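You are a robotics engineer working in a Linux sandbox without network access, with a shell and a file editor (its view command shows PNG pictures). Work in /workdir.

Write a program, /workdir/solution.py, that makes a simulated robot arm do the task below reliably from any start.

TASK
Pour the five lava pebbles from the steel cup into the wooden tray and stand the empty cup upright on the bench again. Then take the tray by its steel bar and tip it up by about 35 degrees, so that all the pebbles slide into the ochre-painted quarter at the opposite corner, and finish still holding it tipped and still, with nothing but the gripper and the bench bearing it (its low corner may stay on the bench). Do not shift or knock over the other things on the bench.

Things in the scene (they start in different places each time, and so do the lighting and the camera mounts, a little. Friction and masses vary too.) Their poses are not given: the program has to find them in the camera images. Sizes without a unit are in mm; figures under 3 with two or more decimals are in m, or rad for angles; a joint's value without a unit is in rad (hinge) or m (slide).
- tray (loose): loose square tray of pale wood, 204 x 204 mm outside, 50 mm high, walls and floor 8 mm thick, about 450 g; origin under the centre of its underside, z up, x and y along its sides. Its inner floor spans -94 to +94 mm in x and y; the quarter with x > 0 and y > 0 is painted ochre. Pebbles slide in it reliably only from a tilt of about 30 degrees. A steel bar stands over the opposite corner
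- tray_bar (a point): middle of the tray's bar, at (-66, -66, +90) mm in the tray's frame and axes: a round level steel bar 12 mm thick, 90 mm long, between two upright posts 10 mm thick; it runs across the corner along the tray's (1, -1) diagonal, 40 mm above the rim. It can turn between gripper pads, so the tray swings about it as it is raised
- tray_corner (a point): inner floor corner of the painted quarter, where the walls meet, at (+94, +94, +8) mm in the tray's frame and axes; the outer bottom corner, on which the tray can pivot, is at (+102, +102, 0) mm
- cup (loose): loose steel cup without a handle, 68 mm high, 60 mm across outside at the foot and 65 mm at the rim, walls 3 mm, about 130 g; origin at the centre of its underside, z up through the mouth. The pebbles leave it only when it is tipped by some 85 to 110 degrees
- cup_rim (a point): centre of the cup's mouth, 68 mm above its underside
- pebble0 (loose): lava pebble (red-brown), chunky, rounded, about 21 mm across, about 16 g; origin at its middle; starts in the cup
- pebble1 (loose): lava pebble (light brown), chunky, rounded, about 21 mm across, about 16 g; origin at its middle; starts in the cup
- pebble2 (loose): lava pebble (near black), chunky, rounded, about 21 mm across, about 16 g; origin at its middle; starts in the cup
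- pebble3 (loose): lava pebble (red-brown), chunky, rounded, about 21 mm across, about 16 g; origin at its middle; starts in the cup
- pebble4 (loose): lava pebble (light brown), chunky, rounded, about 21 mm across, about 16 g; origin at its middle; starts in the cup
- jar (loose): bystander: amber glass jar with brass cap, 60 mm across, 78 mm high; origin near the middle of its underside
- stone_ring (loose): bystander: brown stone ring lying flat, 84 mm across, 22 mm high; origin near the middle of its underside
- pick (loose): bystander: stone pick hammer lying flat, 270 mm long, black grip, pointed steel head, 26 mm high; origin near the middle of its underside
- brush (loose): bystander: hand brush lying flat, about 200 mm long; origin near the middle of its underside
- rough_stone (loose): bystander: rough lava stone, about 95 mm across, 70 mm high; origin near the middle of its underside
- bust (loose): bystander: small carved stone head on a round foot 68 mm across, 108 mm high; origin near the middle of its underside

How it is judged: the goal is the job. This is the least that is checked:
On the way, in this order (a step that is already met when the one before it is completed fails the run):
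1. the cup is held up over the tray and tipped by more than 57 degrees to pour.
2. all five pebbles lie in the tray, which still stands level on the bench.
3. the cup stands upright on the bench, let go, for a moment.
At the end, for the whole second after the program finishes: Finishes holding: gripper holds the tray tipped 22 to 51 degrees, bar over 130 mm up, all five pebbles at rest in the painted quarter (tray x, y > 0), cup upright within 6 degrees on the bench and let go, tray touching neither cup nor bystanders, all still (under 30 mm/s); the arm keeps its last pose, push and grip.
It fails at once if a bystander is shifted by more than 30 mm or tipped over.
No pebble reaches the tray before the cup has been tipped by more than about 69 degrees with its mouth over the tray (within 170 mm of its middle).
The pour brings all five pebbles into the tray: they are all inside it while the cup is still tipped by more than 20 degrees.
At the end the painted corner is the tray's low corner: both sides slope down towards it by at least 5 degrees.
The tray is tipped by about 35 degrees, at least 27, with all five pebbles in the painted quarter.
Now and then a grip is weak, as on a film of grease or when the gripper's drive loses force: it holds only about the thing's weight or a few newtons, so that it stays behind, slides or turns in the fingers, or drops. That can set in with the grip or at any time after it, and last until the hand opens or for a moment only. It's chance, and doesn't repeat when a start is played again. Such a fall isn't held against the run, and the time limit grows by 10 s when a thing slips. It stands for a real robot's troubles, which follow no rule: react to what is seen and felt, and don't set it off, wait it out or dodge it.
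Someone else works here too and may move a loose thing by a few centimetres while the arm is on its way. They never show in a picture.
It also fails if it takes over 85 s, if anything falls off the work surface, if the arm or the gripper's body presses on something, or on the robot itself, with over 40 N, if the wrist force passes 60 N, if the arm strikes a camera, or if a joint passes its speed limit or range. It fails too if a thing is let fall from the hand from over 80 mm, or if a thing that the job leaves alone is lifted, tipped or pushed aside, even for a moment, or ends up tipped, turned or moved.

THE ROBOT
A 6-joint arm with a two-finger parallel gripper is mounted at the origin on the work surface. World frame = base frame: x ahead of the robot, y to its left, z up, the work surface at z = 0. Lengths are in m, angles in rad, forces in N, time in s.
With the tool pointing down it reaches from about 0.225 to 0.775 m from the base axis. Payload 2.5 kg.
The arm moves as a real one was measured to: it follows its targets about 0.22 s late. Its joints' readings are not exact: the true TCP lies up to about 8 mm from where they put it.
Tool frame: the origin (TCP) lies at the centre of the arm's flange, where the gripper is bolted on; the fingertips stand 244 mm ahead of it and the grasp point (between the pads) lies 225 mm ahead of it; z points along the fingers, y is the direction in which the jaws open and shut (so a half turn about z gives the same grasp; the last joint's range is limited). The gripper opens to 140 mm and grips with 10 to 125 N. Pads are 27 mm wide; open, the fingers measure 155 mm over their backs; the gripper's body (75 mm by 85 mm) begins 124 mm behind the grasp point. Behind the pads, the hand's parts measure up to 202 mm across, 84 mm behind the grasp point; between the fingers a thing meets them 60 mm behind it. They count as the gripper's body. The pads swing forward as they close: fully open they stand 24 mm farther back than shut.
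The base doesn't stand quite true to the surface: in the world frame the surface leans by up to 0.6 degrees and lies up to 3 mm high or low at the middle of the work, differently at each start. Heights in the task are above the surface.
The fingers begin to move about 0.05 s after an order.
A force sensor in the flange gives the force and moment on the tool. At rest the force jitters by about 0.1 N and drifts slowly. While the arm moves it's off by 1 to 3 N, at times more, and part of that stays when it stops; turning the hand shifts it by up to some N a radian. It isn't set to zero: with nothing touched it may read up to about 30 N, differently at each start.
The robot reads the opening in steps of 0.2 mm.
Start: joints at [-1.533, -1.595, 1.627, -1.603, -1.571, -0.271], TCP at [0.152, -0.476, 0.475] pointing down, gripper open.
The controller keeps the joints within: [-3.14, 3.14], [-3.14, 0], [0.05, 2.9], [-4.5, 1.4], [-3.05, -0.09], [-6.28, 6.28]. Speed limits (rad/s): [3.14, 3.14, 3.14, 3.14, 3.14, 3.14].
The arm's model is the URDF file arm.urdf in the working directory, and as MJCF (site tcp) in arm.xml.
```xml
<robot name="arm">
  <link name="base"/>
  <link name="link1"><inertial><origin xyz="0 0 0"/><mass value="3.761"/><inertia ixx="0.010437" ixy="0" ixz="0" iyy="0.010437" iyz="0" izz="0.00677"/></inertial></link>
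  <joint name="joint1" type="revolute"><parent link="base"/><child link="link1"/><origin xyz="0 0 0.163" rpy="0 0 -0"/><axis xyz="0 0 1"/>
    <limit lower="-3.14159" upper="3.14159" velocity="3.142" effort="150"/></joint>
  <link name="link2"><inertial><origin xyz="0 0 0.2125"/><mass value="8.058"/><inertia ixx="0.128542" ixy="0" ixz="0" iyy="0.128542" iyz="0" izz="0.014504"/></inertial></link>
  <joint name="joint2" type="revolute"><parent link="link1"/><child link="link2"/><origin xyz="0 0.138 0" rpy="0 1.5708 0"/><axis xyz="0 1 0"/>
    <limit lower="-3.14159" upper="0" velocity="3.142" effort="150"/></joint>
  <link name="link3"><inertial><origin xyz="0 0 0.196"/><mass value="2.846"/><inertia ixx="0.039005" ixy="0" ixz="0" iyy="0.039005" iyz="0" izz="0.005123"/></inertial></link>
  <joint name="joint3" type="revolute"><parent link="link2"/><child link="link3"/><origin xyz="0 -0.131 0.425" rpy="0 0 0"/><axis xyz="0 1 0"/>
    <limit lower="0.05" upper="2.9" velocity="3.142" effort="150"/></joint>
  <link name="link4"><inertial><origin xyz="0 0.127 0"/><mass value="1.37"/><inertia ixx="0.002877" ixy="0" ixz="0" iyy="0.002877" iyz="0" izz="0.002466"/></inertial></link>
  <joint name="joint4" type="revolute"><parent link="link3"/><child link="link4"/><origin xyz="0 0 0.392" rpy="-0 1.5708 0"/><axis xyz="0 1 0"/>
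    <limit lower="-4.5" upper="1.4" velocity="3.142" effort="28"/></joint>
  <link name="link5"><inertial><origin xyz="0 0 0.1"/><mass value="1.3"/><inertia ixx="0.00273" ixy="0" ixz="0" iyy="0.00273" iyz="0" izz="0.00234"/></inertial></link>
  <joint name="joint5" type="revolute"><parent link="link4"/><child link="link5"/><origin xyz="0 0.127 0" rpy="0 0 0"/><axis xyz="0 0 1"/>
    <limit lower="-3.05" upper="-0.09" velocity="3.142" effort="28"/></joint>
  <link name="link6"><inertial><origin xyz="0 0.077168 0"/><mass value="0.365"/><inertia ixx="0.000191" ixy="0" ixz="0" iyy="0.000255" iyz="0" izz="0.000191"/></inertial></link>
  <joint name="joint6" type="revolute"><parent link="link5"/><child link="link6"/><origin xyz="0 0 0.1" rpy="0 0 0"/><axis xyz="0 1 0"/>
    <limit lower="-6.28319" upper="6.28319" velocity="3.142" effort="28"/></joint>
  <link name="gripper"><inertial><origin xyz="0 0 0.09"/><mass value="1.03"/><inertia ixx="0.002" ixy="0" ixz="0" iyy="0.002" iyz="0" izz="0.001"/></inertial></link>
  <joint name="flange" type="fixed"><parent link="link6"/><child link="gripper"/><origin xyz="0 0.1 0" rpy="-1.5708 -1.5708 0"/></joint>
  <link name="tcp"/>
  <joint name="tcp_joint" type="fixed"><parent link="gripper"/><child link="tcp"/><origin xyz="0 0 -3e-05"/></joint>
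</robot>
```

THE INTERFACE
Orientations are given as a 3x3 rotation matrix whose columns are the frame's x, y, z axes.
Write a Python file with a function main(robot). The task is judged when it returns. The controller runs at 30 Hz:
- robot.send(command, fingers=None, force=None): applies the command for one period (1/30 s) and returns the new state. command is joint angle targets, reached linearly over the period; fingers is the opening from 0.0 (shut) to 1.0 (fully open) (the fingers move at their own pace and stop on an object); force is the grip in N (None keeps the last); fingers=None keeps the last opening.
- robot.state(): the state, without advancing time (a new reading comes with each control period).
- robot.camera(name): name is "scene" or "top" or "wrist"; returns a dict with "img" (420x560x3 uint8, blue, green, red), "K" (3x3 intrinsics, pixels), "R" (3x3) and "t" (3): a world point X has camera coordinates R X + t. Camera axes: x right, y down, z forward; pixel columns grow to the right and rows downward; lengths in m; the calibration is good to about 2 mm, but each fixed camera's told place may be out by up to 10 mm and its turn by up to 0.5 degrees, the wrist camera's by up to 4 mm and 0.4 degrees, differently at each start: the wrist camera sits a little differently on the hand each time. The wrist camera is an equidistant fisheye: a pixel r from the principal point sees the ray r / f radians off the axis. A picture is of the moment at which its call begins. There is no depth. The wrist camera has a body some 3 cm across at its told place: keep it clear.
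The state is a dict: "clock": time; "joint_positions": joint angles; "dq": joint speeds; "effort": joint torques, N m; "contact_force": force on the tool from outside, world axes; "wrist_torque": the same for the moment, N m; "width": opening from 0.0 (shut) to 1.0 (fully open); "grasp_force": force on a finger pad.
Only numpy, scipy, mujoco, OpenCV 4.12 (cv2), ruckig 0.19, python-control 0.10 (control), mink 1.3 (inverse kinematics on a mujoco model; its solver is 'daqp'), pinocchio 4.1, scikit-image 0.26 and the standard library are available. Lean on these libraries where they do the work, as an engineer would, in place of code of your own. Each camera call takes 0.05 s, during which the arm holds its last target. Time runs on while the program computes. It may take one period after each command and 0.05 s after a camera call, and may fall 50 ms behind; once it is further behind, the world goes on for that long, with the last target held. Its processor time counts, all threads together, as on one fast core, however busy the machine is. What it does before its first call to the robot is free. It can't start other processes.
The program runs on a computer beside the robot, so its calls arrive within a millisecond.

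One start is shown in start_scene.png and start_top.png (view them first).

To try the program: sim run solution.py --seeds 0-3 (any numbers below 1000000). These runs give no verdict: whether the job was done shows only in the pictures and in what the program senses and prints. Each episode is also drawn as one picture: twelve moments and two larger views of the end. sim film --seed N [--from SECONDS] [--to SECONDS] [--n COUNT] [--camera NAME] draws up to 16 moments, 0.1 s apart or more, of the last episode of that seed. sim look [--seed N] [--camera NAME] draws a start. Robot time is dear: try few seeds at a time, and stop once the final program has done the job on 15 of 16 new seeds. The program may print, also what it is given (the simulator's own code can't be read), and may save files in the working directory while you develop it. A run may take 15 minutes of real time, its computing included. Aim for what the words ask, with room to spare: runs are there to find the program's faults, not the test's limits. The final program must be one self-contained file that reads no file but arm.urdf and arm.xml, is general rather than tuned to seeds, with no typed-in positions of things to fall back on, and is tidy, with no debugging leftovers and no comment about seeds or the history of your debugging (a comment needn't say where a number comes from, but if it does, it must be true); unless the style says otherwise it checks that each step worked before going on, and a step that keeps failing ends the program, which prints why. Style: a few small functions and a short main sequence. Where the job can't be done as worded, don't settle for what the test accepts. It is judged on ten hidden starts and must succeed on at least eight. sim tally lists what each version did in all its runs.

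```bash
cd /workdir; ls -la; cat arm.xml; sim --help; nproc
```

View /workdir/start_scene.png

View /workdir/start_top.png

```text
total 656
drwxr-xr-x  3 agent agent   4096 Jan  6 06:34 .
drwxr-xr-x 23 root  root    4096 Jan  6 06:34 ..
-rw-r--r--  1 agent agent   2853 Jan  1  1970 arm.urdf
-rw-r--r--  1 agent agent   1909 Jan  1  1970 arm.xml
drwxr-xr-x  2 agent agent   4096 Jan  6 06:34 pics
-rw-r--r--  1 agent agent 344842 Jan  1  1970 start_scene.png
-rw-r--r--  1 agent agent 302393 Jan  1  1970 start_top.png
<mujoco model="arm">
  <compiler angle="radian" eulerseq="XYZ"/>
  <worldbody>
    <body name="link1" pos="0 0 0.163" euler="0 0 -0">
      <joint name="joint1" axis="0 0 1" range="-3.14159 3.14159" armature="2.92"/>
      <inertial pos="0 0 0" mass="3.761" fullinertia="0.010437 0.010437 0.00677 0 0 0"/>
      <body name="link2" pos="0 0.138 0" euler="0 1.5708 0">
        <joint name="joint2" axis="0 1 0" range="-3.14159 0" armature="2.93"/>
        <inertial pos="0 0 0.2125" mass="8.058" fullinertia="0.128542 0.128542 0.014504 0 0 0"/>
        <body name="link3" pos="0 -0.131 0.425" euler="0 0 0">
          <joint name="joint3" axis="0 1 0" range="0.05 2.9" armature="2.59"/>
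          <inertial pos="0 0 0.196" mass="2.846" fullinertia="0.039005 0.039005 0.005123 0 0 0"/>
          <body name="link4" pos="0 0 0.392" euler="-0 1.5708 0">
            <joint name="joint4" axis="0 1 0" range="-4.5 1.4" armature="0.304"/>
            <inertial pos="0 0.127 0" mass="1.37" fullinertia="0.002877 0.002877 0.002466 0 0 0"/>
            <body name="link5" pos="0 0.127 0" euler="0 0 0">
              <joint name="joint5" axis="0 0 1" range="-3.05 -0.09" armature="0.299"/>
              <inertial pos="0 0 0.1" mass="1.3" fullinertia="0.00273 0.00273 0.00234 0 0 0"/>
              <body name="link6" pos="0 0 0.1" euler="0 0 0">
                <joint name="joint6" axis="0 1 0" range="-6.28319 6.28319" armature="0.292"/>
                <inertial pos="0 0.077168 0" mass="0.365" fullinertia="0.000191 0.000255 0.000191 0 0 0"/>
                <body name="gripper" pos="0 0.1 0" euler="-1.5708 -1.5708 0">
                  <inertial pos="0 0 0.090" mass="1.03" diaginertia="0.002 0.002 0.001"/>
                  <site name="tcp" pos="0 0 -3e-05"/>
                </body>
              </body>
            </body>
          </body>
        </body>
      </body>
    </body>
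  </worldbody>
</mujoco>usage: sim [-h] {run,look,film,tally} ...

positional arguments:
  {run,look,film,tally}

options:
  -h, --help            show this help message and exit
4
```

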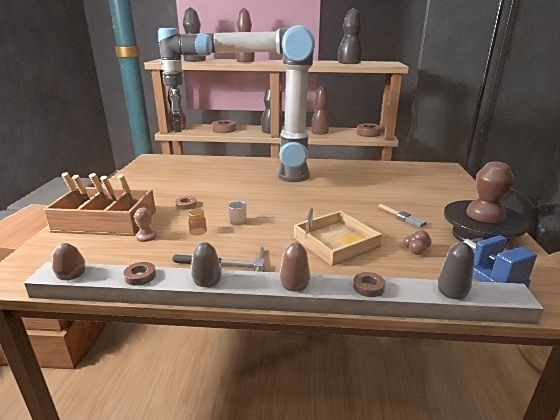

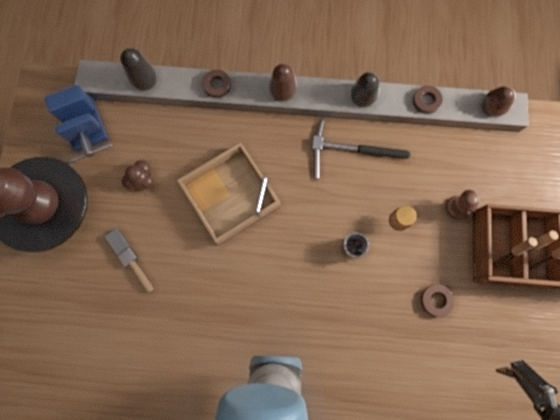

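```bash
cd /workdir; for c in run look film tally; do sim $c --help; done; ls pics; sim look --seed 1; sim look --seed 1 --camera wrist; ls pics; python3 -c "import matplotlib; print(1)"
```

```text
usage: sim run [-h] [--seeds SEEDS] [--film] program

positional arguments:
  program

options:
  -h, --help     show this help message and exit
  --seeds SEEDS
  --film
usage: sim look [-h] [--seed SEED] [--camera CAMERA]

options:
  -h, --help       show this help message and exit
  --seed SEED
  --camera CAMERA
usage: sim film [-h] [--seed SEED] [--from START] [--to STOP] [--n N]
                [--camera CAMERA]

options:
  -h, --help       show this help message and exit
  --seed SEED
  --from START
  --to STOP
  --n N
  --camera CAMERA
usage: sim tally [-h] [program]

positional arguments:
  program

options:
  -h, --help  show this help message and exit
picture: /workdir/pics/look_1.png
picture: /workdir/pics/look_2.png
look_1.png
look_2.png
1
```

View /workdir/pics/look_1.png

View /workdir/pics/look_2.png

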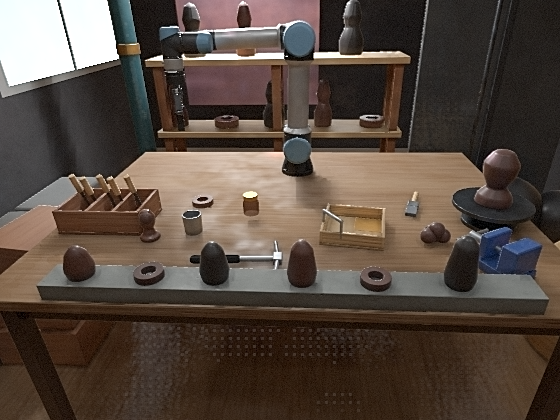

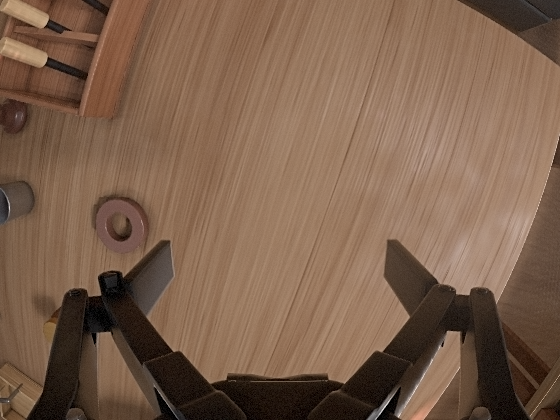

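```bash
cd /workdir; mkdir -p data; cat > grab.py <<'E'
import pickle, os, numpy as np, time
def main(robot):
    d={n:robot.camera(n) for n in ("scene","top","wrist")}
    d['state']=robot.state()
    k=len(os.listdir('data'))
    pickle.dump(d,open('data/s_%d.pkl'%int(time.time()*1000),'wb'))
    if k==0: print({n:{a:b for a,b in d[n].items() if a!='img'} for n in d})
E
time sim run grab.py --seeds 0-11; ls data pics
```

```text
seed 0: ran (1.45 s)
  peaks (forces smoothed over 0.04 s; joint_speed as a share of its limit): {'wrist_N': 0.02, 'joint_speed': 0.0}
seed 1: ran (1.45 s)
  peaks (forces smoothed over 0.04 s; joint_speed as a share of its limit): {'wrist_N': 0.02, 'joint_speed': 0.0}
  printed:
    {'scene': {'K': array([[390.93792719,   0.        , 286.3549769 ],
           [  0.        , 390.93792719, 214.44189636],
           [  0.        ,   0.        ,   1.        ]]), 'R': array([[-0.06764243,  0.99757657, -0.01629371],
           [ 0.45990106,  0.01668348, -0.88781342],
           [-0.88539003, -0.06754735, -0.45991504]]), 't': array([ 0.05374292, -0.2160886 ,  1.8640799 ])}, 'top': {'K': array([[432.1516118 ,   0.        , 283.51144814],
           [  0.        , 432.1516118 , 210.20313519],
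           [  0.        ,   0.        ,   1.        ]]), 'R': array([[-0.11241626, -0.99365845, -0.00234042],
           [-0.97051927,  0.1103032 , -0.21430246],
           [ 0.2132016 , -0.02181966, -0.97676455]]), 't': array([0.05509272, 0.56699717, 1.09535482])}, 'wrist': {'K': array([[335.75498508,   0.        , 280.03078949],
           [  0.        , 335.75498508, 210.10130483],
           [  0.        ,   0.        ,   1.        ]]), 'R': array([[-9.52841826e-01, -3.03467076e-01, -4.33870548e-04],
           [-2.94870536e-01,  9.25510174e-01,  2.37660020e-01],
           [-7.17204396e-02,  2.26580343e-01, -9.71348304e-01]]), 't': array([0.00250117, 0.45413048, 0.58040822])}, 'state': {'clock': 0.15, 'joint_positions': array([-1.5333  , -1.594512,  1.6272  , -1.6035  , -1.5708  , -0.271296]), 'dq': array([-3.83070544e-04, -2.67546874e-05,  9.66749479e-05, -7.99856721e-06,
           -5.18282492e-05, -2.01070131e-04]), 'effort': array([ 2.10572604e-01, -2.25202598e+01, -2.37261004e+01, -2.64957701e+00,
            4.23321299e-02, -1.45286654e-02]), 'contact_force': array([ 1.15778034, -8.07563408, -3.48200659]), 'wrist_torque': array([ 0.01716142, -0.00747296,  0.02248621]), 'grasp_force': 0.0, 'width': 1.0001499999999999}}
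seed 2: ran (1.45 s)
  peaks (forces smoothed over 0.04 s; joint_speed as a share of its limit): {'wrist_N': 0.03, 'joint_speed': 0.0}
seed 3: ran (1.45 s)
  peaks (forces smoothed over 0.04 s; joint_speed as a share of its limit): {'wrist_N': 0.02, 'joint_speed': 0.0}
seed 4: ran (1.45 s)
  peaks (forces smoothed over 0.04 s; joint_speed as a share of its limit): {'wrist_N': 0.05, 'joint_speed': 0.0}
seed 5: ran (1.45 s)
  peaks (forces smoothed over 0.04 s; joint_speed as a share of its limit): {'wrist_N': 0.03, 'joint_speed': 0.0}
seed 6: ran (1.45 s)
  peaks (forces smoothed over 0.04 s; joint_speed as a share of its limit): {'wrist_N': 0.03, 'joint_speed': 0.0}
seed 7: ran (1.45 s)
  peaks (forces smoothed over 0.04 s; joint_speed as a share of its limit): {'wrist_N': 0.02, 'joint_speed': 0.0}
seed 8: ran (1.45 s)
  peaks (forces smoothed over 0.04 s; joint_speed as a share of its limit): {'wrist_N': 0.02, 'joint_speed': 0.0}
seed 9: ran (1.45 s)
  peaks (forces smoothed over 0.04 s; joint_speed as a share of its limit): {'wrist_N': 0.02, 'joint_speed': 0.0}
seed 10: ran (1.45 s)
  peaks (forces smoothed over 0.04 s; joint_speed as a share of its limit): {'wrist_N': 0.03, 'joint_speed': 0.0}
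seed 11: ran (1.45 s)
  peaks (forces smoothed over 0.04 s; joint_speed as a share of its limit): {'wrist_N': 0.03, 'joint_speed': 0.0}
12 run
data:
s_1799217307401.pkl
s_1799217308467.pkl
s_1799217308854.pkl
s_1799217308909.pkl
s_1799217313300.pkl
s_1799217314805.pkl
s_1799217315384.pkl
s_1799217315452.pkl
s_1799217319051.pkl
s_1799217320943.pkl
s_1799217320957.pkl
s_1799217321697.pkl

pics:
look_1.png
look_2.png

real	0m19.620s
user	0m0.035s
sys	0m0.008s
```

```bash
cd /workdir; cat > mont.py <<'E'
import pickle,glob,cv2,numpy as np
np.set_printoptions(precision=3,suppress=True,linewidth=150)
D=[pickle.load(open(f,'rb')) for f in sorted(glob.glob('data/s_*'))]
def rect(c,z,res=0.002):
    xs=np.arange(0.9,0.15,-res); ys=np.arange(0.55,-0.55,-res)
    X,Y=np.meshgrid(xs,ys,indexing='ij'); P=np.stack([X,Y,X*0+z],-1)@c['R'].T+c['t']
    u=P@c['K'].T; u=(u[...,:2]/u[...,2:]).astype('f4')
    return cv2.remap(c['img'],u[...,0],u[...,1],cv2.INTER_CUBIC)
ims=[rect(d['top'],0.03) for d in D]
cv2.imwrite('pics/m.png',np.vstack([np.hstack(ims[i:i+3]) for i in range(0,12,3)]))
ims=[d['scene']['img'][120:330] for d in D]
cv2.imwrite('pics/m2.png',np.vstack([np.hstack(ims[i:i+3]) for i in range(0,12,3)]))
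import mujoco
m=mujoco.MjModel.from_xml_path('arm.xml'); da=mujoco.MjData(m)
for d in D:
    da.qpos[:]=d['state']['joint_positions']; mujoco.mj_kinematics(m,da)
    R=da.site_xmat[0].reshape(3,3);p=da.site_xpos[0]
    c=d['wrist']
    print([(-d[n]['R'].T@d[n]['t']) for n in('top','scene')],d['top']['K'][0,0].round(),c['K'][0,0].round(),R.T@(-c['R'].T@c['t']-p))
print(R, R.T@c['R'].T)
E
python3 mont.py
```

View /workdir/pics/m.png

View /workdir/pics/m2.png

```text
[array([0.323, 0.016, 1.192]), array([1.753, 0.076, 0.666])] 432.0 336.0 [ 0.079 -0.002  0.019]
[array([ 0.312, -0.023,  1.194]), array([1.732, 0.078, 0.672])] 432.0 336.0 [ 0.079 -0.002  0.019]
[array([ 0.319, -0.013,  1.214]), array([1.762, 0.05 , 0.682])] 432.0 336.0 [ 0.079 -0.002  0.019]
[array([ 0.331, -0.022,  1.223]), array([1.745, 0.082, 0.681])] 432.0 336.0 [ 0.079 -0.002  0.019]
[array([ 0.338, -0.012,  1.216]), array([1.779, 0.074, 0.665])] 432.0 336.0 [ 0.079 -0.002  0.019]
[array([ 0.319, -0.017,  1.22 ]), array([1.776, 0.072, 0.674])] 432.0 336.0 [ 0.079 -0.002  0.019]
[array([ 0.291, -0.017,  1.199]), array([1.733, 0.058, 0.66 ])] 432.0 336.0 [ 0.079 -0.002  0.019]
[array([ 0.318, -0.003,  1.194]), array([1.77 , 0.084, 0.678])] 432.0 336.0 [ 0.079 -0.002  0.019]
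[array([0.319, 0.007, 1.228]), array([1.766, 0.096, 0.667])] 432.0 336.0 [ 0.079 -0.002  0.019]
[array([ 0.32 , -0.021,  1.214]), array([1.777, 0.068, 0.65 ])] 432.0 336.0 [ 0.079 -0.002  0.019]
[array([ 0.341, -0.005,  1.209]), array([1.735, 0.078, 0.672])] 432.0 336.0 [ 0.079 -0.002  0.019]
[array([ 0.32 , -0.001,  1.222]), array([1.741, 0.072, 0.686])] 432.0 336.0 [ 0.079 -0.002  0.019]
[[ 0.304 -0.953 -0.   ]
 [-0.953 -0.304 -0.   ]
 [ 0.     0.    -1.   ]] [[-0.    -0.971 -0.238]
 [ 1.    -0.    -0.001]
 [ 0.    -0.238  0.971]]
```

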